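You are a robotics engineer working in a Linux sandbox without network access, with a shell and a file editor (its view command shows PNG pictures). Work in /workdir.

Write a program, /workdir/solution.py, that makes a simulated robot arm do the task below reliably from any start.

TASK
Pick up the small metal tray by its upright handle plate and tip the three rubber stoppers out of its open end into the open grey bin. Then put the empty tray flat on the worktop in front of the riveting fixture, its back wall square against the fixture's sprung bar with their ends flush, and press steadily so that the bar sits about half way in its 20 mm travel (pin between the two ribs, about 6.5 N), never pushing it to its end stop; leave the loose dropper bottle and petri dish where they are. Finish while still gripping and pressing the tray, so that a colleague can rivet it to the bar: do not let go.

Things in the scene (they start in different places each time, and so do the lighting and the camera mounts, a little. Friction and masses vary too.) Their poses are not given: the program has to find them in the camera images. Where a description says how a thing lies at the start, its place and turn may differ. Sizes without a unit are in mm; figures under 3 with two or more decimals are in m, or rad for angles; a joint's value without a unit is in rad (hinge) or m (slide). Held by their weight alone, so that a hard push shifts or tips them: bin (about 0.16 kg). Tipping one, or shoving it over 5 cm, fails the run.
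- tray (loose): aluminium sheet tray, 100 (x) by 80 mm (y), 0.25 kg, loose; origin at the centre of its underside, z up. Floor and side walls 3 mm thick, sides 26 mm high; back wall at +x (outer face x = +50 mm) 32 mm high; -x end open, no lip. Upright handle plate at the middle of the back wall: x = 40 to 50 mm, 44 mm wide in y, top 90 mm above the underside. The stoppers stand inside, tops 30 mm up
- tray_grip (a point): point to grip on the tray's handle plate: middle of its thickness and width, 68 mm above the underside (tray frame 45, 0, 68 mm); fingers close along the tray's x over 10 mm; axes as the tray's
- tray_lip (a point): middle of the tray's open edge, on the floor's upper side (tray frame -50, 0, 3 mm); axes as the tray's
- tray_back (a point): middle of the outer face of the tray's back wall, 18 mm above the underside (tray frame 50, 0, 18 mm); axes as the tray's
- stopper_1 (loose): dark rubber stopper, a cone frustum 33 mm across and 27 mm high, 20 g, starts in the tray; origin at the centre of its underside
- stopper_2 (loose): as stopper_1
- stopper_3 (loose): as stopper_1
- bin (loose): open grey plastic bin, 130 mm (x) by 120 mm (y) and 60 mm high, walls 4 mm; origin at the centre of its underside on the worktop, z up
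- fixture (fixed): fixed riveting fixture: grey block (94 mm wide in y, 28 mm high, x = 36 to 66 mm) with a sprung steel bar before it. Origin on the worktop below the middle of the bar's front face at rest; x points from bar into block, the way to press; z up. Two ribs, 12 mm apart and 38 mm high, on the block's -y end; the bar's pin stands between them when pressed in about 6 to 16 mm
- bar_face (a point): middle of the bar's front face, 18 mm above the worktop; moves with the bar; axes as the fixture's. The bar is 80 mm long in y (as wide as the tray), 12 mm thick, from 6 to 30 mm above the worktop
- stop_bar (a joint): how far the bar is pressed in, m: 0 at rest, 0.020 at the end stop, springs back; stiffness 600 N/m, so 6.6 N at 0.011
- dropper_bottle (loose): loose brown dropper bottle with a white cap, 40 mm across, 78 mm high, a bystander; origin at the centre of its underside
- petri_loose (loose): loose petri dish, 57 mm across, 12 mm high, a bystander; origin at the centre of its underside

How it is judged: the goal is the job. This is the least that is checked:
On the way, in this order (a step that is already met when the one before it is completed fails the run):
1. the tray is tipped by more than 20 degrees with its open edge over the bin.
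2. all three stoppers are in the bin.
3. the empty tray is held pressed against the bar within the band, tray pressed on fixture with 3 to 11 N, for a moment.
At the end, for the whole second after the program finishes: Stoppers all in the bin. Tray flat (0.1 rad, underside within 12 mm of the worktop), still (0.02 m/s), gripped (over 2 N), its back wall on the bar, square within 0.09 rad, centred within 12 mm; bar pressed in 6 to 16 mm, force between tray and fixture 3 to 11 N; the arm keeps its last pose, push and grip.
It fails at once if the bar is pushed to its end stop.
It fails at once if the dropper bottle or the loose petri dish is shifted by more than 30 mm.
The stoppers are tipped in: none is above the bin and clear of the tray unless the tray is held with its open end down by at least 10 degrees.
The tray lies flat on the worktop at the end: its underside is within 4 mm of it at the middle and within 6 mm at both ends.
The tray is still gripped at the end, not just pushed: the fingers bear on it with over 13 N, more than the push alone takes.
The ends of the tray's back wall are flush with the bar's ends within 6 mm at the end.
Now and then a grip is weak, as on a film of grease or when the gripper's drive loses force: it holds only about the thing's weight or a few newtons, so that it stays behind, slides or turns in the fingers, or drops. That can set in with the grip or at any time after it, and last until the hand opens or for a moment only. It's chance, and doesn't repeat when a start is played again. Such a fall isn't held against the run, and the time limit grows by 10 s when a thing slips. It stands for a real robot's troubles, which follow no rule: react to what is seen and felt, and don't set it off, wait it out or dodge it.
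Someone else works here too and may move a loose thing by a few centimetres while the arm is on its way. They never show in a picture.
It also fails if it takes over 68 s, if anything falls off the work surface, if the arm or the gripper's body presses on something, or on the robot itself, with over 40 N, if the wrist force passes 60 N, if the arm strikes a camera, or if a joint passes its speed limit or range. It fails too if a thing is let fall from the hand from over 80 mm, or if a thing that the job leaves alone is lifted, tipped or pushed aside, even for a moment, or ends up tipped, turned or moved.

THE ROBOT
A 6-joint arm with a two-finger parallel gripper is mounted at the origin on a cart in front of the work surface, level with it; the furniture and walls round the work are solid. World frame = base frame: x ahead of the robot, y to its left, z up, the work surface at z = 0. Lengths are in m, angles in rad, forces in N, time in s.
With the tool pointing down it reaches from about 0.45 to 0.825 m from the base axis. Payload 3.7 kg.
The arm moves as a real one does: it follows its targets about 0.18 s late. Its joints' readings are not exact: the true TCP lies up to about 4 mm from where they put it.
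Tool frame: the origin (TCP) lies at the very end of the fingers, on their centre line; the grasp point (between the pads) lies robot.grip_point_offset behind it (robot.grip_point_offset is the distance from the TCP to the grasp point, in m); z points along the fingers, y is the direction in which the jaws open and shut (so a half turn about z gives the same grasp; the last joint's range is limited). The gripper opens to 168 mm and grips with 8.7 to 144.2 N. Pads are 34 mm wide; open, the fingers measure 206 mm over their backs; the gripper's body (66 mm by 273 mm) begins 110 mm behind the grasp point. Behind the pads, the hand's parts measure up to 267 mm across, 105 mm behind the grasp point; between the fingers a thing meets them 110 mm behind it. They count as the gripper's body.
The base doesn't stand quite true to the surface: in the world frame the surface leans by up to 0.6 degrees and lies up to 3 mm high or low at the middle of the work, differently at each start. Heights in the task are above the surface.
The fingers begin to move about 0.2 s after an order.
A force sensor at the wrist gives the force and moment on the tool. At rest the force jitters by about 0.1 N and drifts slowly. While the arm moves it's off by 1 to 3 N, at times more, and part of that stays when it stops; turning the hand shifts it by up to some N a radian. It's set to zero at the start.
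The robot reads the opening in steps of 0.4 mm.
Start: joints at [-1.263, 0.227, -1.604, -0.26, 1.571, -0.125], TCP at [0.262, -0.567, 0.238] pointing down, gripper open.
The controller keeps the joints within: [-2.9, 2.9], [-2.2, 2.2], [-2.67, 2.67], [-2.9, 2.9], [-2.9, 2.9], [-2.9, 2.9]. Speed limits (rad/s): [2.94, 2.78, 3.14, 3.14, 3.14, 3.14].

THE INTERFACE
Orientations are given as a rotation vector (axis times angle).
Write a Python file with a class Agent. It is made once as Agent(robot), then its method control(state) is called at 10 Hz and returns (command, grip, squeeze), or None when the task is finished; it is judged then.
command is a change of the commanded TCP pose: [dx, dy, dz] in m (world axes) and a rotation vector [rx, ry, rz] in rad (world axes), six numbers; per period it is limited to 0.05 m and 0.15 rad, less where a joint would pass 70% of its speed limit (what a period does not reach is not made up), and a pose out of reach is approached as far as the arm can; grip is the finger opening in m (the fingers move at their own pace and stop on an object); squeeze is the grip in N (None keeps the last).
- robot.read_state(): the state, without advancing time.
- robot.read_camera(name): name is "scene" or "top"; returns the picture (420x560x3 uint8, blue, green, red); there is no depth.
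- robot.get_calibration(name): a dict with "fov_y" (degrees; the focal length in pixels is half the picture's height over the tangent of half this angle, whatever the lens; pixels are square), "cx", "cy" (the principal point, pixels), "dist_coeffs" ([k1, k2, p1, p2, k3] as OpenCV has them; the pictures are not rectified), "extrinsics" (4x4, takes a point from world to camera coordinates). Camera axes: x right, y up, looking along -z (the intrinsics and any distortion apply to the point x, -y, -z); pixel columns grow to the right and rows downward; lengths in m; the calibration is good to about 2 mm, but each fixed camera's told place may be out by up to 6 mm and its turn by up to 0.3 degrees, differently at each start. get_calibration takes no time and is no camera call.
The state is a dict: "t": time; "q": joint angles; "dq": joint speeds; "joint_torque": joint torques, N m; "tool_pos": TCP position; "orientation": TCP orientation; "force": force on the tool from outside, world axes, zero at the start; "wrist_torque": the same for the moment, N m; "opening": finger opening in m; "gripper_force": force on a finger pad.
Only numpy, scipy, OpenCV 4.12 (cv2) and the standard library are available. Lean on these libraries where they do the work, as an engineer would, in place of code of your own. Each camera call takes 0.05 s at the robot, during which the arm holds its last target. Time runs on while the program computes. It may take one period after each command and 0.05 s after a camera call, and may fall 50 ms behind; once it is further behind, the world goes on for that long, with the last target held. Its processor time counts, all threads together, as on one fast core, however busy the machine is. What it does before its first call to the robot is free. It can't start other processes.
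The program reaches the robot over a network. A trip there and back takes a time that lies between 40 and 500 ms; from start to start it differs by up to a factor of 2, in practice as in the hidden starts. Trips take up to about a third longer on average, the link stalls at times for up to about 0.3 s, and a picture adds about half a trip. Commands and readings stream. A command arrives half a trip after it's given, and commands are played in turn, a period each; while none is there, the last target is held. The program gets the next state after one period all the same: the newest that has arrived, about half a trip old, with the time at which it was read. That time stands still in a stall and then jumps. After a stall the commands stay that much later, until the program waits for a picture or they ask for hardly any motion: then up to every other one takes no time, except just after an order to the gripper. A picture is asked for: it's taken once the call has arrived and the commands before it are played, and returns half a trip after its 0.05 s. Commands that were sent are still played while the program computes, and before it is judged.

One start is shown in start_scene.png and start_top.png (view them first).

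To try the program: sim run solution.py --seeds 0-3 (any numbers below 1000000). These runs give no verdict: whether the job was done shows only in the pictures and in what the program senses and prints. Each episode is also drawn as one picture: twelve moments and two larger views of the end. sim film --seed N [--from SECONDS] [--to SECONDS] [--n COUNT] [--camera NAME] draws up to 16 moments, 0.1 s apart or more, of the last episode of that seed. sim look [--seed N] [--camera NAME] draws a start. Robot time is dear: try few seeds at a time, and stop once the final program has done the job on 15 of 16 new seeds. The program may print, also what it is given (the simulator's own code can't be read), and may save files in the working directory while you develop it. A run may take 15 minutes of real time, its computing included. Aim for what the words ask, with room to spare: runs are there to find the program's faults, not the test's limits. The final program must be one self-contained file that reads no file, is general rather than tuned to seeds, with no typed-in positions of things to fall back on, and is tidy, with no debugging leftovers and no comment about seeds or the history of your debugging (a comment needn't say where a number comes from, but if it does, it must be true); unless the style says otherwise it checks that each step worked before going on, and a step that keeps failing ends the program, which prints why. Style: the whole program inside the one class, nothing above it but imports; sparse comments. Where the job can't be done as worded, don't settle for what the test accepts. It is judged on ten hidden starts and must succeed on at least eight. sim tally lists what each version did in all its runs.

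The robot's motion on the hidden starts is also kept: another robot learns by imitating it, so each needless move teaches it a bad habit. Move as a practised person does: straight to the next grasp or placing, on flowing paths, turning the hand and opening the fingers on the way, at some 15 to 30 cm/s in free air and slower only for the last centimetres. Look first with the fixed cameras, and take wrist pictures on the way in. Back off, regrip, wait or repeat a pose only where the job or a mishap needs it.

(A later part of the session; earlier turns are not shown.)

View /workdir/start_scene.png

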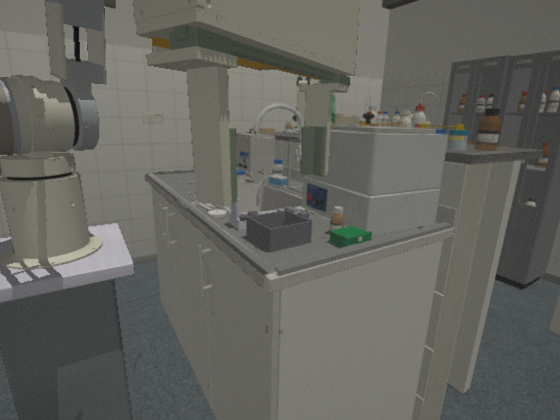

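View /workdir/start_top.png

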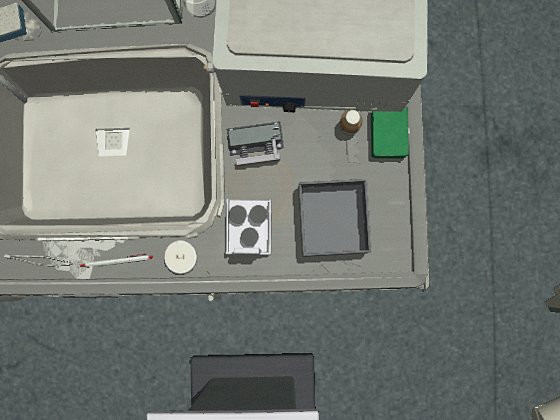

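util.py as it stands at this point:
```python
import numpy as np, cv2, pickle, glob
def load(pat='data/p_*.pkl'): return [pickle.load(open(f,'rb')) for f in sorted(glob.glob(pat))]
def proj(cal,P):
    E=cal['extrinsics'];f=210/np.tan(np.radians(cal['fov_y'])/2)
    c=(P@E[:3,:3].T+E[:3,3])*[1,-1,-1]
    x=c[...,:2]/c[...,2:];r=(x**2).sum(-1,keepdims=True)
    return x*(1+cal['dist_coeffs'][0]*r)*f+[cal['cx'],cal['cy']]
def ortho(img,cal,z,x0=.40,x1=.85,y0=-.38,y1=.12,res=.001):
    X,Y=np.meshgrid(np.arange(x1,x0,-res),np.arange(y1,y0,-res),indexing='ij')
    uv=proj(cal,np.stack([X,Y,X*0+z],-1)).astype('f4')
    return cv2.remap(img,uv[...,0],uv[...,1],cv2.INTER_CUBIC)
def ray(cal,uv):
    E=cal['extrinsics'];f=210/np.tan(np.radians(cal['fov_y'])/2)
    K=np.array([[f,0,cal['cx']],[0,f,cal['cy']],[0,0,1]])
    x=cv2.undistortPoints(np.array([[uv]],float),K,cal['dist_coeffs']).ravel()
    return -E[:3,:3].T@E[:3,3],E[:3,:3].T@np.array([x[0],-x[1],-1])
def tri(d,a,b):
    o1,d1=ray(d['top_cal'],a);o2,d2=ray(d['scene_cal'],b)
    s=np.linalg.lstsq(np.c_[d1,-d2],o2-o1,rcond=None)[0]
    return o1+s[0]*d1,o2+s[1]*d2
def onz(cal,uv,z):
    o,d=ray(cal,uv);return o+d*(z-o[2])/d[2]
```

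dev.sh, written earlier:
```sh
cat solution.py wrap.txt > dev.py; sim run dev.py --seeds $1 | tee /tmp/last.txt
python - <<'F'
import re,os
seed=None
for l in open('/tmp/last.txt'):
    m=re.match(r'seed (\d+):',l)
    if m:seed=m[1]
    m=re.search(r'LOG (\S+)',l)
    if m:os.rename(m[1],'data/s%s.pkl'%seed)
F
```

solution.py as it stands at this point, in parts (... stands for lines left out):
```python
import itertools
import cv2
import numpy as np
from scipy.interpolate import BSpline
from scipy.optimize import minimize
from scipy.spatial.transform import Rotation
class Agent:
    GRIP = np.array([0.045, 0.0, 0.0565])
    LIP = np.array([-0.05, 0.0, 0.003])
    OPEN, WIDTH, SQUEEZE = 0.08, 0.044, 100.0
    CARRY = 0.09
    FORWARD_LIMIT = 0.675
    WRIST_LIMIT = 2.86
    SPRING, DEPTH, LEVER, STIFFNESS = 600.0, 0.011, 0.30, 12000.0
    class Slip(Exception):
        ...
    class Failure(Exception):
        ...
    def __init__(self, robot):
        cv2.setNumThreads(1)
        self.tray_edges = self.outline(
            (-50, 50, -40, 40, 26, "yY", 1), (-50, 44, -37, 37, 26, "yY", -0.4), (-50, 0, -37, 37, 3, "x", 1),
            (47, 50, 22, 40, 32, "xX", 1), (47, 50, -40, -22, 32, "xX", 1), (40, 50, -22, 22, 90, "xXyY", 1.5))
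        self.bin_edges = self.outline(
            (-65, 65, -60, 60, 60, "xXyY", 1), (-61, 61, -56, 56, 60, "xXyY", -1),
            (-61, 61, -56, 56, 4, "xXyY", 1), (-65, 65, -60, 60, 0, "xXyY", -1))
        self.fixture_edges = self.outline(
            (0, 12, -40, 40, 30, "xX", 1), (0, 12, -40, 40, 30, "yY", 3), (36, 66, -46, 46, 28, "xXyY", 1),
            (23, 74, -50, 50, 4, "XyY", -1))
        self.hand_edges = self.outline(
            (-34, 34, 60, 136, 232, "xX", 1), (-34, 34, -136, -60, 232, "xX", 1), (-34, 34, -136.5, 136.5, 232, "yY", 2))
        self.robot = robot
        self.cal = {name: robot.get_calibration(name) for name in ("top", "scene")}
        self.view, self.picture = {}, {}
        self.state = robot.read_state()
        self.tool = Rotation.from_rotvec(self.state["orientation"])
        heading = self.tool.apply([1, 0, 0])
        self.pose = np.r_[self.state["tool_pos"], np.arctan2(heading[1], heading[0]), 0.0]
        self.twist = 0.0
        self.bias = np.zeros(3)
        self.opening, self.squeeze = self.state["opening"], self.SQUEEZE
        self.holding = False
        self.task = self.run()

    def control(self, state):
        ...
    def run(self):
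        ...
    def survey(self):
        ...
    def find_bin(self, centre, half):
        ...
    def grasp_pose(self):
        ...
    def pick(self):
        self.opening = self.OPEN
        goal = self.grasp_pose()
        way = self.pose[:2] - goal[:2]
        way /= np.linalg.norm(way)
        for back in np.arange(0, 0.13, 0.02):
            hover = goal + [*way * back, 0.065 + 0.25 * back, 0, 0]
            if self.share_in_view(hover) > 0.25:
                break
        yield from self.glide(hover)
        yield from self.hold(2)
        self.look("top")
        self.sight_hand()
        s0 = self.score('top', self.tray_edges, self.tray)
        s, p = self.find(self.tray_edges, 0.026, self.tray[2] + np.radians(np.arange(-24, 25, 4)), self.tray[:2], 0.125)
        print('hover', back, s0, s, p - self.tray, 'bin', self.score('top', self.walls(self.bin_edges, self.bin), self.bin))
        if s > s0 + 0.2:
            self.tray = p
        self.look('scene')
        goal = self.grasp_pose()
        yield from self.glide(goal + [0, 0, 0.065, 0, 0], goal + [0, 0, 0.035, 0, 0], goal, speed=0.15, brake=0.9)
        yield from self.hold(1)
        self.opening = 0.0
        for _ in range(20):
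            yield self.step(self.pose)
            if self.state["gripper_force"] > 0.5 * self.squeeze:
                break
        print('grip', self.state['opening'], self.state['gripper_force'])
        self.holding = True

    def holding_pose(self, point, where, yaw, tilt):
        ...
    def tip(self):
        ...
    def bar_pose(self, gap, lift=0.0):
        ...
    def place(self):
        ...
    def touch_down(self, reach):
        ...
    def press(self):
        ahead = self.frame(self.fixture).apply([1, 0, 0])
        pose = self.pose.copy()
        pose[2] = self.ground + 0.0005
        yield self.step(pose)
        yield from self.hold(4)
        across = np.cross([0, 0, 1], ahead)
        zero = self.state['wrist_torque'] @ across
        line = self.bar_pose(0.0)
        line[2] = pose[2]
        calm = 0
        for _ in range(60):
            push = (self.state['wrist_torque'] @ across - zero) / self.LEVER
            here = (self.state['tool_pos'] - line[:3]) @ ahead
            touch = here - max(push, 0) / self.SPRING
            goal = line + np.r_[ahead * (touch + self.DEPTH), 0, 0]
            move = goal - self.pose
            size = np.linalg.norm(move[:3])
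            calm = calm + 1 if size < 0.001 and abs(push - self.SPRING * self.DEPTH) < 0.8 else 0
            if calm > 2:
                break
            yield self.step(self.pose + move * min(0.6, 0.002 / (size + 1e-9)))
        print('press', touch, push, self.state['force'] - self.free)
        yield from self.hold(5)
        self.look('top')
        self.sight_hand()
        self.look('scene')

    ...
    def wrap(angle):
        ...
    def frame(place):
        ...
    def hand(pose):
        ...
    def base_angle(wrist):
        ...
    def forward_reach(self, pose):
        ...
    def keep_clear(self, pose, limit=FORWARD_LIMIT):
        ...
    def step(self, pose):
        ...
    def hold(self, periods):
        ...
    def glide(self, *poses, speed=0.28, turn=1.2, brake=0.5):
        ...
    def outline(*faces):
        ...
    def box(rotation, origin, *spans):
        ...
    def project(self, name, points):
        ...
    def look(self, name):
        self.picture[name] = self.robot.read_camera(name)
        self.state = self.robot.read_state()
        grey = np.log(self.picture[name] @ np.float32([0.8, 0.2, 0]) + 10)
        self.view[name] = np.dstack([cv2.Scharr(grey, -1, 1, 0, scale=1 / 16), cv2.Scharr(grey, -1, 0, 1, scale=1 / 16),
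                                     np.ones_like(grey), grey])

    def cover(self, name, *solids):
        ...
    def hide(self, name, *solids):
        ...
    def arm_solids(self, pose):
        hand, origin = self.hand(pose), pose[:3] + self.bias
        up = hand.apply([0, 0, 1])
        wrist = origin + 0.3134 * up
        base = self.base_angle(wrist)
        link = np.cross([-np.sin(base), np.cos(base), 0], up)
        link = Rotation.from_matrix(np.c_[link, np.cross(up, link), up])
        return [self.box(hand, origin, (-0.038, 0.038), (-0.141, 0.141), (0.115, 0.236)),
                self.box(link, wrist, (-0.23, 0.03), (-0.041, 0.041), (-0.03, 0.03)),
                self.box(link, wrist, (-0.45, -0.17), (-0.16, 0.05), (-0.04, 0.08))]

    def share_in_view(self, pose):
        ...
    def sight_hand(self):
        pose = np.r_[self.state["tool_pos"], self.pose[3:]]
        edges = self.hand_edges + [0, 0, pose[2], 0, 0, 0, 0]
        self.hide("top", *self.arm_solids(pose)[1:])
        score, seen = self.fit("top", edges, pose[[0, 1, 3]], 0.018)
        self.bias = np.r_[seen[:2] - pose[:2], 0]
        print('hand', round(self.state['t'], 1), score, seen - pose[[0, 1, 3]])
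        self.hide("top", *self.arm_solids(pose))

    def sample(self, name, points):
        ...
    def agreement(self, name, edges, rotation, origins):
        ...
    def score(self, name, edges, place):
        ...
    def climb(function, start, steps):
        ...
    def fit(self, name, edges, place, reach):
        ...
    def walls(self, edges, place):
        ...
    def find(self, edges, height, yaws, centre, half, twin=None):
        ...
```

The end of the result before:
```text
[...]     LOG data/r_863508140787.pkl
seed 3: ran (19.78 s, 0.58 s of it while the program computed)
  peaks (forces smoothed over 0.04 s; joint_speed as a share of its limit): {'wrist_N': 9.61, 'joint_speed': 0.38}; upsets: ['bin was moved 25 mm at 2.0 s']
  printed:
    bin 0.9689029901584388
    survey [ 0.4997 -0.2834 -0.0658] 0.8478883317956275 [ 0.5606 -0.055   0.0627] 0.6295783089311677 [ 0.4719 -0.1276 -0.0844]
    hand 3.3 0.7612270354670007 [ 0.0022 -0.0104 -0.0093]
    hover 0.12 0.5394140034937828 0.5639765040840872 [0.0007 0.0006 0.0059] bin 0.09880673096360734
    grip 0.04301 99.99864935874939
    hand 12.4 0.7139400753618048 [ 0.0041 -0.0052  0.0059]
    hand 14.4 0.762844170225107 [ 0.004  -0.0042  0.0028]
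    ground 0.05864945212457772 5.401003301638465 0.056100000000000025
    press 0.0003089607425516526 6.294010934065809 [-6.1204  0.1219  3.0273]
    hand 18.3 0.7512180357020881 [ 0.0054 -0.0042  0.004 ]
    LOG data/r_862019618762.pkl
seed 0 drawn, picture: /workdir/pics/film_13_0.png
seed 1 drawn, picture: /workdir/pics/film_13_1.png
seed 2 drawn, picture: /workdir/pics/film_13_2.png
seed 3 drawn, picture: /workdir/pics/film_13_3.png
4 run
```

```bash
cd /workdir; cat > show.py <<'E'
import sys;from util import *
np.set_printoptions(precision=3,suppress=True,linewidth=200)
rows=[]
for s in sys.argv[1:]:
  d=pickle.load(open('data/s%s.pkl'%s,'rb'));im=[]
  for p in d['P']:
    i=p['img'][80:350,160:460] if p['name']=='top' else cv2.resize(p['img'][120:282,200:380],(300,270))
    i=cv2.resize(i,(333,300));cv2.putText(i,'%s %s %.1f'%(s,p['where'],p['state']['t']),(3,14),0,.5,(0,255,255));im.append(i)
  while len(im)%6:im.append(im[0]*0)
  rows+=[np.hstack(im[i:i+6]) for i in range(0,len(im),6)]
cv2.imwrite('/tmp/a.png',np.vstack(rows))
E
python show.py 0 1 3
```

View /tmp/a.png

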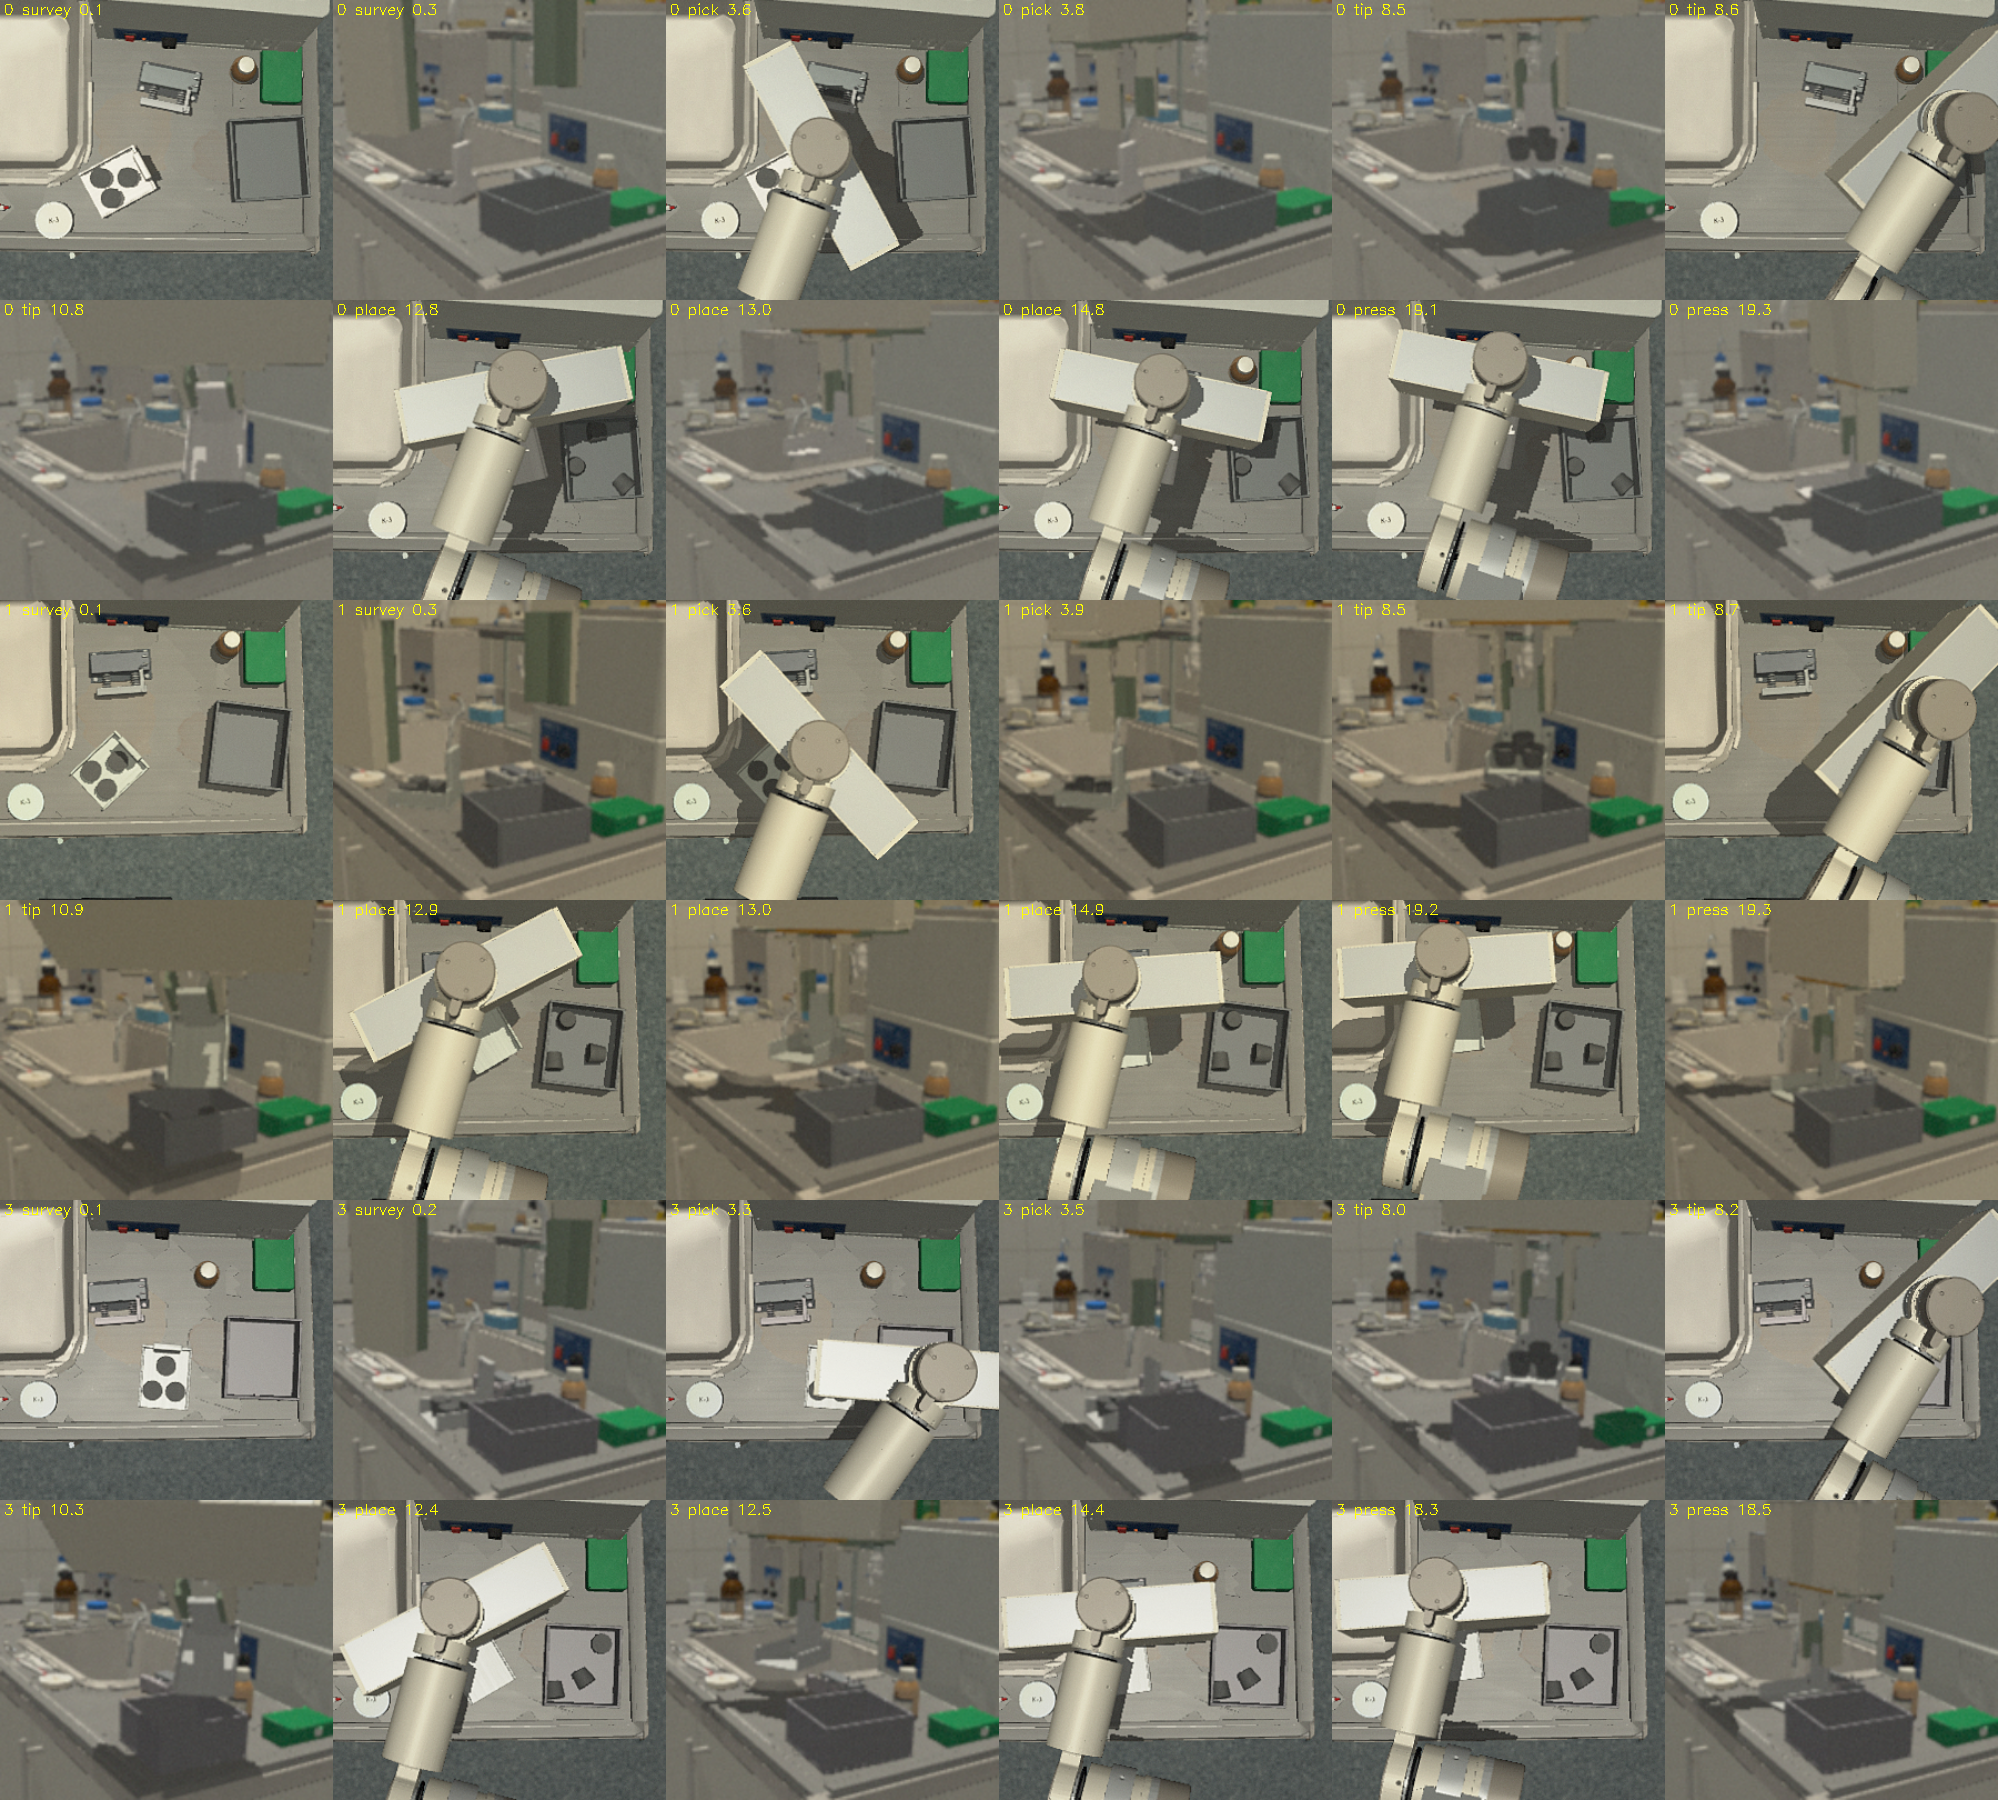

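```bash
cd /workdir; cat > off.py <<'E'
from util import *
import importlib,solution
from scipy.spatial.transform import Rotation
np.set_printoptions(precision=4,suppress=True,linewidth=200)
class Fake:
    def __init__(s,d): s.d=d;s.p=d['P'][0]
    def get_calibration(s,n): return s.d['cal'][n]
    def read_state(s): return s.p['state']
    def read_camera(s,n): return s.p['img']
def agent(seed):
    d=pickle.load(open('data/s%s.pkl'%seed,'rb'));f=Fake(d);a=solution.Agent(f)
    for k in('tray','bin','fixture'):setattr(a,k,d[k])
    def at(p):
        f.p=p;a.pose=p['pose'].copy();a.bias=p['bias'].copy();a.look(p['name'])
    return d,a,at
E
python - <<'E'
from off import *
rows=[]
for seed in range(4):
  d,a,at=agent(seed)
  for p in d['P'][1:]:
    if p['name']!='top' or p['where']=='tip':continue
    at(p);pose=np.r_[p['state']['tool_pos'],p['pose'][3:]];a.hide('top',*a.arm_solids(pose)[1:])
    s,q=a.fit('top',a.hand_edges+[0,0,pose[2],0,0,0,0],pose[[0,1,3]],.018)
    sh=np.arange(-4,4.1,.25);e=[]
    for sd in 'xXyY':
      e.append(sh[np.argmax([a.score('top',a.outline((-34+k,34+k,-136.5+k,136.5+k,232+pose[2]*1e3,sd,1)),q) for k in sh])])
    C=np.linalg.inv(a.cal['top']['extrinsics'])[:3,3];H=C[2]-pose[2]-.232
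    c=q[:2]+a.frame(q).apply([(e[0]+e[1])/2e3,(e[2]+e[3])/2e3,0])[:2]
    rows.append([seed,*(c-pose[:2]),*((c-C[:2])/H),68+e[1]-e[0],273+e[3]-e[2],H,pose[3]]);print(np.array(rows[-1]))
r=np.array(rows);n=len(r);A=np.zeros((2*n,11));
for i,x in enumerate(r):
  k=int(x[0]);A[2*i,2*k]=A[2*i+1,2*k+1]=1;A[2*i:2*i+2,8]=x[3:5];c,s=np.cos(x[8]),np.sin(x[8]);A[2*i:2*i+2,9:]=[[c,-s],[s,c]]
for m in(9,11):
  x=np.linalg.lstsq(A[:,:m],r[:,1:3].ravel(),rcond=None)[0];print(x,(A[:,:m]@x-r[:,1:3].ravel()).std(),(r[:,5:7]*(1-x[8]/r[:,7:8])).mean(0))
E
python -c "
from util import *
d=pickle.load(open('data/s3.pkl','rb'));p=d['P'][9]
cv2.imwrite('/tmp/a.png',np.hstack([cv2.resize(p['img'][40:270,180:380],None,fx=4,fy=4,interpolation=cv2.INTER_CUBIC),cv2.resize(d['P'][8]['img'][80:310,150:400],None,fx=4,fy=4,interpolation=cv2.INTER_CUBIC)])) if p['name']=='scene' else 0
p=d['P'][11];cv2.imwrite('/tmp/a.png',np.hstack([cv2.resize(p['img'][40:270,180:380],None,fx=4,fy=4,interpolation=cv2.INTER_CUBIC),cv2.resize(d['P'][8]['img'][80:310,150:400],None,fx=4,fy=4,interpolation=cv2.INTER_CUBIC)]))" 2>&1 | tail -1
python -c "
from util import *
d=pickle.load(open('data/s3.pkl','rb'));p=d['P'][-1];cv2.imwrite('/tmp/a.png',np.hstack([cv2.resize(p['img'][40:270,180:380],None,fx=4,fy=4,interpolation=cv2.INTER_CUBIC),cv2.resize(d['P'][-2]['img'][80:310,150:400],None,fx=4,fy=4,interpolation=cv2.INTER_CUBIC)]))"
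```

View /tmp/a.png

```text
[  0.       0.0036  -0.0003   0.0689  -0.0064  68.     274.5      1.023   -1.0747]
[  0.       0.0085  -0.0034   0.1446  -0.0392  68.5    275.25     1.0132   0.2018]
[  0.       0.0084  -0.0021   0.1426  -0.0162  68.     274.25     1.0887  -0.1982]
[  0.       0.0098  -0.0022   0.1668  -0.0221  68.5    275.       1.0921  -0.1982]
[  1.      -0.0048   0.0043   0.0364  -0.0158  67.75   272.75     1.0112  -0.8437]
[  1.       0.0012   0.0032   0.1251   0.0047  68.25   272.5      1.0061   0.4587]
[  1.       0.0005   0.0041   0.1225   0.0262  67.75   271.25     1.0819   0.0587]
[  1.       0.0018   0.0043   0.1465   0.0266  67.5    271.75     1.0852   0.0587]
[  2.       0.0054  -0.0019   0.0881  -0.0218  68.     274.       1.0338  -0.5934]
[  2.       0.0091  -0.0006   0.1587   0.0437  67.75   274.75     1.034    0.2463]
[  2.       0.0102   0.0008   0.1576   0.0572  69.5    274.75     1.1095  -0.1537]
[  2.       0.0115   0.0004   0.1777   0.0518  69.5    273.75     1.1125  -0.1537]
[  3.       0.0023  -0.0105   0.0376  -0.139   67.25   276.       1.0107  -0.0844]
[  3.       0.0044  -0.0049   0.1099   0.0333  67.75   275.75     1.0257   0.4627]
[  3.       0.0041  -0.0042   0.1125   0.0462  67.25   274.5      1.1014   0.0627]
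[  3.       0.0056  -0.0043   0.1342   0.0465  67.75   274.25     1.1036   0.0627]
[ 0.002  -0.0011 -0.0049  0.0035  0.0029 -0.0017 -0.0001 -0.0058  0.0425] 0.0007438968976021842 [ 65.3257 263.0408]
[ 0.0037  0.0003 -0.0038  0.0053  0.0044  0.0002  0.0008 -0.0038  0.0388 -0.0008 -0.002 ] 0.0005306523146448099 [ 65.5624 263.9942]
```

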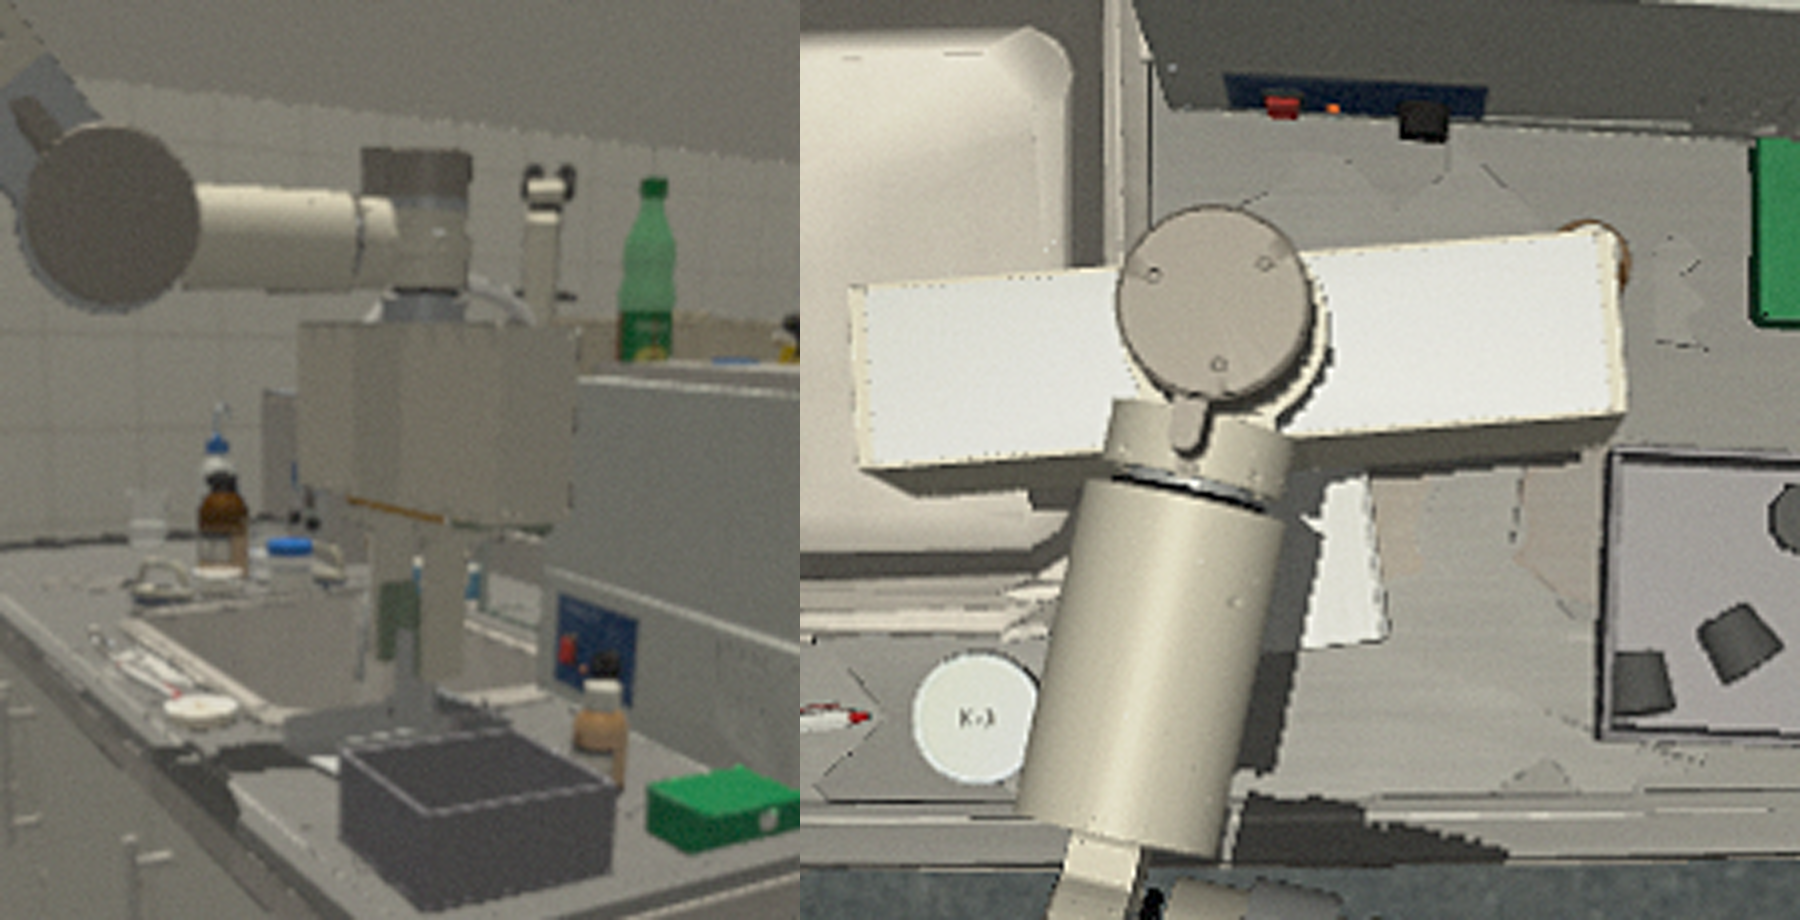

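```bash
cd /workdir; sed -i 's/(-34, 34, 60, 136, 232, "xX", 1), (-34, 34, -136, -60, 232, "xX", 1), (-34, 34, -136.5, 136.5, 232, "yY", 2))/(-33, 33, 55, 130, 273, "xX", 1), (-33, 33, -130, -55, 273, "xX", 1), (-33, 33, -131.7, 131.7, 273, "yY", 2))/; s/(0.115, 0.236)/(0.115, 0.276)/' solution.py
python - <<'E'
from off import *
for seed in range(4):
  d,a,at=agent(seed)
  for p in d['P'][1:]:
    if p['name']!='top' or p['where']=='tip':continue
    at(p);pose=np.r_[p['state']['tool_pos'],p['pose'][3:]]
    th=np.linspace(-2,2,60)+p['state']['q'][0]
    def cap(v):
      e=np.c_[v[2]*np.cos(th),v[2]*np.sin(th),0*th+pose[2]+.365,-np.sin(th),np.cos(th),0*th,1+0*th]
      return abs(np.array([a.score('top',e[i:i+10],np.r_[v[:2],0]) for i in range(0,60,10)])).mean()
    a.hide('top',*a.arm_solids(pose)[1:])
    s,q=a.fit('top',a.hand_edges+[0,0,pose[2],0,0,0,0],pose[[0,1,3]],.018);a.bias[:2]=q[:2]-pose[:2]
    out=[seed,p['where'],round(s,2),a.bias[:2]*1e3]
    if p['where']!='pick':
      a.hide('top',*a.arm_solids(pose))
      o=pose[:3]+a.bias-a.hand(pose).apply(a.GRIP)
      s,t=a.fit('top',a.tray_edges+[0,0,o[2],0,0,0,0],np.r_[o[:2],pose[3]],.009)
      f=a.frame(t);g=a.hand(pose).inv().apply(np.r_[t[:2],0]+f.apply([.045,0,0])-pose[:3]-a.bias);m=a.hand(pose).inv().apply(np.r_[t[:2],0]+f.apply([-.02,0,0])-pose[:3]-a.bias)
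      out+=['tray',round(s,2),(g[:2]*1e3).round(1),'mid y',round(m[1]*1e3,1),round(t[2]-pose[3],3)]
    else: out+=['grasp err', a.hand(pose).inv().apply(p['bias']*0+ (d['P'][3]['bias']-a.bias))[:2]*1e3]
    print(*out)
E
```

```text
0 pick 0.77 [6.584  2.7714] grasp err [ 1.2729 -3.5843]
0 place 0.81 [ 2.4242 -1.615 ] tray 0.7 [1.5 1.5] mid y -0.8 0.035
0 place 0.83 [ 2.3109 -1.1816] tray 0.64 [ 3.6 -3. ] mid y 0.4 -0.051
0 press 0.75 [ 3.0349 -0.9883] tray 0.64 [10.6 -2.7] mid y 0.1 -0.043
1 pick 0.69 [-6.3715  4.8799] grasp err [1.5853 0.6784]
1 place 0.67 [-4.0985  2.7146] tray 0.83 [2.8 3.2] mid y -0.4 0.056
1 place 0.65 [-4.7091  3.161 ] tray 0.65 [1.6 4.9] mid y 0.8 0.063
1 press 0.67 [-4.4323  2.8432] tray 0.66 [0.4 4.3] mid y 1.2 0.049
2 pick 0.74 [ 1.7971 -1.2203] grasp err [3.3424 1.4231]
2 place 0.64 [ 3.2122 -2.0494] tray 0.76 [5.1 2.8] mid y -1.2 0.062
2 place 0.58 [ 4.0569 -1.0922] tray 0.69 [1.5 4.8] mid y 0.5 0.066
2 press 0.61 [ 4.5613 -1.8207] tray 0.66 [0.5 6.9] mid y 1.4 0.085
3 pick 0.85 [ 1.0347 -4.565 ] grasp err [ 1.6694 -5.761 ]
3 place 0.79 [-0.3265 -6.3331] tray 0.74 [3.3 5.7] mid y 2.4 0.051
3 place 0.77 [-0.6586 -6.0468] tray 0.58 [3.3 4.9] mid y 1.9 0.048
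3 press 0.76 [-0.1977 -6.0058] tray 0.58 [2.  4.8] mid y 1.8 0.046
```

```bash
cd /workdir; python - <<'E'
from off import *
ims=[]
for seed in range(4):
  d,a,at=agent(seed)
  for p in d['P'][1:]:
    if p['name']!='top' or p['where']=='tip':continue
    at(p);pose=np.r_[p['state']['tool_pos'],p['pose'][3:]]
    grey=np.log(p['img']@np.float32([0,.3,.7])+10);a.view['top']=np.dstack([cv2.Scharr(grey,-1,1,0,scale=1/16),cv2.Scharr(grey,-1,0,1,scale=1/16),np.ones_like(grey),grey])
    a.hide('top',*a.arm_solids(pose)[1:])
    s,q=a.fit('top',a.hand_edges+[0,0,pose[2],0,0,0,0],pose[[0,1,3]],.018)
    th=np.linspace(-2.3,2.3,60)+p['state']['q'][0];a.view['top'][...,2]=1
    def cap(v):
      u=np.c_[np.cos(th),np.sin(th),0*th];c=np.r_[v[:2],pose[2]+.368]
      g=a.sample('top',np.stack([c+u*(v[2]+.0008),c+u*(v[2]-.0008)]))[...,3];return np.tanh(abs(g[0]-g[1])/.2).mean()
    b=max((np.r_[q[:2]+[i,j],r] for i in np.arange(-.006,.0061,.001) for j in np.arange(-.006,.0061,.001) for r in(.029,.03,.031,.032)),key=cap)
    sc,c=a.climb(cap,b,np.full(3,.0007))
    print(seed,p['where'],round(s,2),(q[:2]-pose[:2])*1e3,'cap',round(sc,2),round(c[2]*1e3,1),(c[:2]-pose[:2])*1e3,'in hand',a.hand(pose).inv().apply(np.r_[q[:2]-c[:2],0])[:2]*1e3, 'Mz',p['state']['wrist_torque'][2])
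E
```

```text
0 pick 0.71 [ 0.0347 -0.4697] cap 0.94 30.7 [5.7112 2.7744] in hand [ 0.1508 -6.5364] Mz 0.006873932844247196
0 place 0.74 [ 2.5592 -2.4789] cap 0.8 29.5 [4.4557 0.6662] in hand [-2.4885 -2.7011] Mz 0.025502839042743038
0 place 0.76 [ 2.2621 -1.9925] cap 0.85 30.6 [5.0574 2.7918] in hand [-1.7986 -5.2411] Mz 0.025774928712708336
0 press 0.71 [ 2.6955 -3.0992] cap 0.88 30.7 [7.3243 2.7476] in hand [-3.3869 -6.6438] Mz -0.21089454200849317
1 pick 0.64 [-6.5236  4.6477] cap 0.77 30.1 [-4.0626  6.7686] in hand [-0.0513 -3.2484] Mz 0.010282445185538065
1 place 0.62 [-4.0595  2.4493] cap 0.84 30.5 [-4.4916  4.982 ] in hand [-0.7339 -2.4622] Mz 0.05619943307122269
1 place 0.61 [-4.5204  2.5999] cap 0.78 32.0 [-5.0888  7.991 ] in hand [ 0.2512 -5.4152] Mz 0.03910468498374656
1 press 0.64 [-4.4433  2.4996] cap 0.78 30.2 [-2.3571  7.4058] in hand [-2.3704 -4.7754] Mz -0.20755721885605766
2 pick 0.73 [ 1.3863 -1.6258] cap 0.84 30.7 [6.225  2.3656] in hand [-1.7796 -6.0148] Mz 0.007639412595260761
2 place 0.62 [ 3.5837 -2.7528] cap 0.85 30.8 [3.4972 2.4709] in hand [-1.1899 -5.0872] Mz -0.004056285769808379
2 place 0.57 [ 3.7297 -2.7182] cap 0.78 29.6 [6.855  3.5546] in hand [-2.1284 -6.6772] Mz -0.0027104701490107954
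2 press 0.61 [ 4.258 -2.542] cap 0.83 31.6 [7.0725 2.7525] in hand [-1.971 -5.663] Mz -0.21564650143554348
3 pick 0.8 [ 0.983  -4.7495] cap 0.91 31.4 [ 1.6391 -4.6414] in hand [-0.6446 -0.163 ] Mz -0.010467369653161175
3 place 0.71 [ 0.0298 -6.4026] cap 0.92 32.0 [-1.6686 -3.188 ] in hand [ 0.0849 -3.6347] Mz -0.009546094786882044
3 place 0.7 [-0.1893 -6.6453] cap 0.9 30.8 [ 0.218  -0.4206] in hand [-0.7966 -6.1869] Mz 0.006524041909703374
3 press 0.7 [ 0.3338 -6.8317] cap 0.9 30.6 [ 1.1786 -0.4602] in hand [-1.2425 -6.3061] Mz -0.2203769120404205
```

```bash
cd /workdir; python - <<'E'
from off import *
for seed,t in((2,2.6),(3,2.0)):
  d,a,at=agent(seed);s=min((l[1] for l in d['L']),key=lambda s:abs(s['t']-t));print(s['t'],s['tool_pos'],s['tool_pos']-[*d['bin'][:2],0],np.linalg.norm(s['tool_pos']-[*d['bin'][:2],0]),np.linalg.norm(s['tool_pos']-[*d['tray'][:2],0]))
s=open('solution.py').read()
s=s.replace('(-33, 33, 55, 130, 273, "xX", 1), (-33, 33, -130, -55, 273, "xX", 1), (-33, 33, -131.7, 131.7, 273, "yY", 2))','(-33, 33, 55, 125, 273, "xX", 1), (-33, 33, -134, -55, 273, "xX", 1), (-33, 33, -136.4, 127, 273, "yY", 2))')
s=s.replace('''        grey = np.log(self.picture[name] @ np.float32([0.8, 0.2, 0]) + 10)
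''','''        self.develop(name)

    def develop(self, name, colour=(0.8, 0.2, 0.0)):
        grey = np.log(self.picture[name] @ np.float32(colour) + 10)
''')
s=s.replace('''        self.hide("top", *self.arm_solids(pose)[1:])
''','''        self.develop("top", (0.0, 0.4, 0.6))
        self.hide("top", *self.arm_solids(pose)[1:])
''').replace('''        self.hide("top", *self.arm_solids(pose))
''','''        self.develop("top")
        self.hide("top", *self.arm_solids(pose))
''')
s=s.replace("> 0.25:","> 0.16:")
s=s.replace('''        self.opening = 0.0
''','''        self.opening = 0.0
        yield self.step(self.pose)
        self.look('top')
        self.sight_hand()
        b = self.find_bin(self.bin[:2], 0.15)
        print('bin moved', b - self.bin)
        self.bin = b
''')
s=s.replace('''        calm = 0
''','''        calm, square, sign = 0, False, 0
        mz0 = self.state['wrist_torque'][2]
''').replace('''            move = goal - self.pose
''','''            lever = (self.state['wrist_torque'][2] - mz0) / max(push, 1)
            if push > 2.5 and not square:
                x = Rotation.from_rotvec(self.state['orientation']).apply([1, 0, 0])
                sign = sign or np.sign(lever)
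                square = sign * lever < 0.012
                line[3] = goal[3] = np.arctan2(x[1], x[0]) + (0 if square else 0.012 * sign)
            move = goal - self.pose
''').replace("if size < 0.001 and","if square and size < 0.001 and").replace("print('press', touch,","print('press', self.pose[3] - self.fixture[2], lever, touch,")
open('solution.py','w').write(s)
E
bash dev.sh 4-13 | grep -v drawn
```

```text
2.6083 [ 0.4276 -0.2688  0.1704] [-0.0874 -0.0561  0.1704] 0.19953555106241044 0.2826055770790292
1.975 [ 0.3449 -0.4267  0.2027] [-0.1548 -0.1433  0.2027] 0.29252460027595767 0.38292409448355336
seed 4: ran (21.6 s, 0.72 s of it while the program computed)
  peaks (forces smoothed over 0.04 s; joint_speed as a share of its limit): {'wrist_N': 9.24, 'joint_speed': 0.39}
  printed:
    bin 0.9692905775444376
    survey [ 0.4535 -0.2877 -0.1036] 0.9027026973856112 [ 0.5925 -0.0531 -0.1679] 0.8219046767956197 [ 0.4641 -0.1246  1.2114]
    hand 4.4 0.8437374979523804 [-0.0065  0.0027 -0.0075]
    hover 0.0 0.8200851086965312 0.8288301656484278 [-0.0004  0.0006  0.0111] bin 0.9694386351916241
    hand 6.1 0.839822656256341 [-0.0068  0.0024  0.0011]
    bin 0.9694621624779048
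    bin moved [-0.      0.0001 -0.0005]
    grip 0.043384 99.89333868026733
    hand 12.7 0.5478526192930079 [-0.0075  0.0052 -0.0105]
    hand 14.8 0.5945414271593359 [-0.0054  0.0039 -0.0138]
    ground 0.05706295763164489 4.2010602312362515 0.05490000000000003
    press 0.03188857153031796 -0.027318322882753085 -0.001648236437495263 6.387594064784202 [-6.7048 -0.1133  1.4723]
    hand 20.1 0.6227491098715309 [-0.0054  0.0037 -0.0152]
    LOG data/r_994341887856.pkl
seed 5: ran (22.09 s, 0.74 s of it while the program computed)
  peaks (forces smoothed over 0.04 s; joint_speed as a share of its limit): {'wrist_N': 10.64, 'joint_speed': 0.41}
  printed:
    bin 0.97199509984921
    survey [ 0.4811 -0.2696 -0.1437] 0.9019843859385874 [ 0.612  -0.0727 -0.097 ] 0.8470574931157695 [ 0.5396 -0.1129 -1.407 ]
    hand 3.5 0.6515361166039614 [ 0.0061  0.0042 -0.0035]
    hover 0.0 0.811953511418163 0.8134005964102589 [-0.0005  0.0001 -0.0147] bin 0.9592198698826332
    hand 5.3 0.7050939727562975 [ 0.0075  0.0044 -0.0112]
    bin 0.9607412284103493
    bin moved [0.0002 0.0003 0.0007]
    grip 0.043384 100.02331495285034
    hand 12.9 0.6577787734576345 [-0.0037  0.0016 -0.0038]
    hand 14.9 0.5841519702317102 [-0.0023  0.0021 -0.0146]
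    ground 0.059458433389076616 5.517159807895233 0.05650000000000004
    press 0.04959520700032558 -0.020199208310774295 0.0016427936876811048 6.480179602034794 [-5.6143  2.0151  2.4827]
    hand 20.6 0.6163181409433922 [-0.0022  0.002  -0.0057]
    LOG data/r_993560056357.pkl
seed 6: ran (19.78 s, 0.76 s of it while the program computed)
  peaks (forces smoothed over 0.04 s; joint_speed as a share of its limit): {'wrist_N': 8.4, 'joint_speed': 0.4}
  printed:
    bin 0.9587439601880644
    survey [ 0.5313 -0.2698 -0.0531] 0.8548977158729842 [ 0.5618 -0.0801 -0.0357] 0.6492078662630293 [ 0.4737 -0.0693  4.6169]
    hand 3.6 0.7045192545330241 [ 0.0083 -0.0032  0.0056]
    hover 0.0 0.7616646367331132 0.766588006333918 [-0.0001 -0.0002  0.0046] bin 0.8496863798288303
    hand 5.4 0.6879032088964816 [ 0.0091 -0.0012 -0.0046]
    bin 0.958277971749768
    bin moved [-0.0001 -0.      0.0002]
    grip 0.04301 100.00465393066406
    hand 13.2 0.6313980240420889 [-0.0016  0.      0.0023]
    hand 15.2 0.6196819585160718 [-0.0001  0.001  -0.0038]
    ground 0.06097929728073311 3.2550354758492728 0.05890000000000001
    press -6.396498052050476e-05 -0.028453500189771233 -0.007526139305169372 6.302435815239528 [-7.1163  2.0905 -6.4936]
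    hand 18.3 0.6177907443726367 [ 0.0002  0.0005 -0.0047]
    LOG data/r_994638116648.pkl
seed 7: ran (20.6 s, 0.76 s of it while the program computed)
  peaks (forces smoothed over 0.04 s; joint_speed as a share of its limit): {'wrist_N': 6.91, 'joint_speed': 0.4}
  printed:
    bin 0.9680013663892876
    survey [ 0.4924 -0.258   0.0933] 0.8694379357770683 [ 0.5838 -0.0744 -0.0973] 0.8419649951038836 [ 0.4848 -0.126   0.0921]
    hand 4.1 0.7356535599847717 [-0.001   0.0022 -0.0021]
    hover 0.0 0.7776335605634936 0.41496251034388454 [-0.0588 -0.0317 -0.1111] bin 0.9433170581264383
    hand 5.9 0.7547346512904961 [0.     0.002  0.0017]
    bin 0.9463341811752095
    bin moved [-0.0012 -0.0005 -0.0073]
    grip 0.04301 99.96009349822998
    hand 12.5 0.6944935981077777 [-0.0042 -0.0008  0.005 ]
    hand 14.6 0.6504595239951667 [-0.0002  0.0022 -0.0004]
    ground 0.05835015840956216 2.957524148666386 0.05650000000000002
    press 0.02509408692827232 -0.02532752577311046 0.0013141854813064537 6.4048219110062945 [-6.3219  3.3269  2.3643]
    hand 19.1 0.7023715314298911 [-0.0001  0.0021 -0.002 ]
    LOG data/r_991027584115.pkl
seed 8: ran (21.41 s, 0.72 s of it while the program computed)
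  peaks (forces smoothed over 0.04 s; joint_speed as a share of its limit): {'wrist_N': 9.32, 'joint_speed': 0.32}; upsets: ['bin was moved 16 mm at 3.2 s']
  printed:
    bin 0.9704064035371653
    survey [ 0.4775 -0.2844 -0.0457] 0.8926351743410007 [ 0.556  -0.0667  0.0965] 0.8381991995250493 [ 0.4366 -0.1055  1.1951]
    hand 4.4 0.8230506191648562 [-0.0019 -0.0038 -0.0149]
    hover 0.0 0.7623209456043093 0.7728285796418143 [ 0.0008  0.0008 -0.0068] bin -0.05998558563470334
    hand 6.1 0.8332300546539247 [-0.0015 -0.0016  0.001 ]
    bin 0.9652895414865014
    bin moved [-0.0157 -0.003  -0.0008]
    grip 0.043384 100.13282775878906
    hand 12.7 0.6609511018118384 [-0.0046 -0.0034 -0.0012]
    hand 14.7 0.6397827821289678 [-0.001   0.0003 -0.0108]
    ground 0.057702674004736165 4.893584810320666 0.05530000000000003
    press 0.04372622534246352 -0.019898701596470617 0.00064965237225755 6.324979063080826 [-6.7004  2.4539  1.5974]
    hand 20.0 0.6441701986117125 [-0.0009 -0.0001 -0.0068]
    LOG data/r_25246196801.pkl
seed 9: ran (21.48 s, 0.78 s of it while the program computed)
  peaks (forces smoothed over 0.04 s; joint_speed as a share of its limit): {'wrist_N': 11.41, 'joint_speed': 0.32}; upsets: ['bin was moved 22 mm at 2.9 s']
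  printed:
    bin 0.9628971228415223
    survey [ 0.5122 -0.2776  0.1171] 0.8708258827341547 [ 0.5652 -0.1297  0.1023] 0.8223623762343066 [ 0.4561 -0.0864  0.6517]
    hand 4.2 0.6551587169202924 [ 0.0057  0.0037 -0.0124]
    hover 0.0 0.7465547138438527 0.7596442433369314 [0.0004 0.0006 0.0085] bin -0.15493305182650188
    hand 5.9 0.6500008344716638 [ 0.0057  0.0039 -0.0039]
    bin 0.9662774264517122
    bin moved [-0.0184 -0.0106 -0.0055]
    grip 0.043384 100.03203749656677
    hand 12.3 0.7019975893238103 [ 0.0011  0.0109 -0.0003]
    hand 14.3 0.7203907427796209 [ 0.0057  0.0051 -0.0044]
    ground 0.058096360680388405 7.508220087318369 0.05530000000000003
    press 0.04512548958343374 -0.025979073136523083 0.00019095425509116706 6.177244219391197 [-5.4431 -3.8177  1.1411]
    hand 20.0 0.74332188370538 [ 0.0051  0.0128 -0.0061]
    LOG data/r_28834438557.pkl
seed 10: ran (21.31 s, 0.71 s of it while the program computed)
  peaks (forces smoothed over 0.04 s; joint_speed as a share of its limit): {'wrist_N': 7.07, 'joint_speed': 0.42}
  printed:
    bin 0.9377403235361819
    survey [ 0.4846 -0.2459  0.1012] 0.8464384908558052 [ 0.6091 -0.0491 -0.1376] 0.8745432109592848 [ 0.4661 -0.0802 -0.4871]
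    hand 3.6 0.7537498865703899 [ 0.0037  0.0093 -0.0072]
    hover 0.04 0.6610722829901672 0.6632310069136301 [-0.0003  0.0003  0.0017] bin 0.9252202475706005
    hand 5.5 0.7524793444223468 [ 0.0043  0.01   -0.0061]
    bin 0.934727323342238
    bin moved [-0.0002 -0.0001 -0.0005]
    grip 0.043384 100.9656035900116
    hand 12.3 0.6376995934668421 [-0.0044  0.0092 -0.0015]
    hand 14.3 0.644683759577257 [-0.0011  0.0023 -0.0077]
    ground 0.057577105418374006 3.6312495580528936 0.05530000000000003
    press 0.051822328776087195 -0.016115861380508065 0.0008741717229775077 6.305502319589821 [-6.6101 -2.3603  0.2134]
    hand 19.9 0.6134372819910061 [-0.0006  0.0023 -0.0089]
    LOG data/r_22956948583.pkl
seed 11: ran (20.07 s, 0.74 s of it while the program computed)
  peaks (forces smoothed over 0.04 s; joint_speed as a share of its limit): {'wrist_N': 21.23, 'joint_speed': 0.49}
  printed:
    bin 0.8568465480445446
    survey [ 0.4451 -0.2058 -0.1123] 0.83974092469706 [ 0.5863 -0.0573 -0.1794] 0.8250598689786929 [ 0.5014 -0.0644  4.4269]
    hand 3.7 0.9005500108355377 [ 0.0011 -0.0009 -0.0031]
    hover 0.0 0.8017031023494823 0.8079389249828293 [ 0.0002 -0.0006  0.0142] bin 0.8959368416899564
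    hand 5.5 0.8683643397371434 [ 0.0013 -0.0016 -0.0066]
    bin 0.9336112406473566
    bin moved [0.0052 0.0045 1.5665]
    grip 0.04301 100.02215266227722
    hand 13.4 0.5240163633572517 [-0.0093 -0.0004  0.0013]
    hand 15.5 0.6439083931828745 [-0.01    0.0006 -0.0043]
    ground 0.06393263070523929 2.4213086444534984 0.057700000000000015
    press -0.00025877563548840077 -0.011250329835067744 -0.016917672674618186 5.979873497719521 [ -7.1484   1.313  -13.1142]
    hand 18.6 0.6366672672836714 [-0.008   0.0002 -0.0038]
    LOG data/r_26193579038.pkl
seed 12: ran (23.16 s, 0.76 s of it while the program computed)
  peaks (forces smoothed over 0.04 s; joint_speed as a share of its limit): {'wrist_N': 8.98, 'joint_speed': 0.4}
  printed:
    bin 0.9662050556197966
    survey [ 0.4834 -0.2625 -0.117 ] 0.8875591239805974 [ 0.6001 -0.0872 -0.1398] 0.8292975572616424 [ 0.5122 -0.0772  1.4272]
    hand 4.8 0.9066473695649501 [-0.0032  0.0002 -0.0133]
    hover 0.0 0.772343277890899 0.7747395822760759 [ 0.0002  0.0003 -0.0041] bin 0.9659333826180734
    hand 6.5 0.9220556566555522 [-0.002   0.0031 -0.0047]
    bin 0.9662562743356676
    bin moved [ 0.0001 -0.0001 -0.0052]
    grip 0.04301 100.0288438796997
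    hand 13.3 0.7415322724677237 [-0.0036  0.0046 -0.0035]
    hand 15.4 0.7071844388906091 [-0.0018  0.0057 -0.0082]
    ground 0.05824214861010887 4.913446098515684 0.056100000000000025
    press 0.06822503938625366 -0.026612341314492503 0.0008238564442331828 6.359416382786568 [-5.5979  3.0024  2.7855]
    hand 21.6 0.7578839915540984 [-0.0009  0.0053 -0.0049]
    LOG data/r_50099697367.pkl
seed 13: stopped at 10.61 s: the force at the wrist passed 60 N (10.61 s, 0.61 s of it while the program computed)
  peaks (forces smoothed over 0.04 s; joint_speed as a share of its limit): {'wrist_N': 73.99, 'joint_speed': 0.41}; upsets: ['bin was moved 32 mm at 2.4 s']
  printed:
    bin 0.9215052376382624
    survey [ 0.5097 -0.271  -0.1526] 0.8603631604162254 [ 0.5602 -0.1303 -0.1047] 0.8624003533362362 [ 0.4945 -0.0782  2.8337]
    hand 4.4 0.786069433353948 [-0.0026 -0.0153  0.0703]
    hover 0.0 0.8068927798915972 0.8107686182553083 [-0.      0.0004 -0.0075] bin -0.03621733750885734
10 run
```

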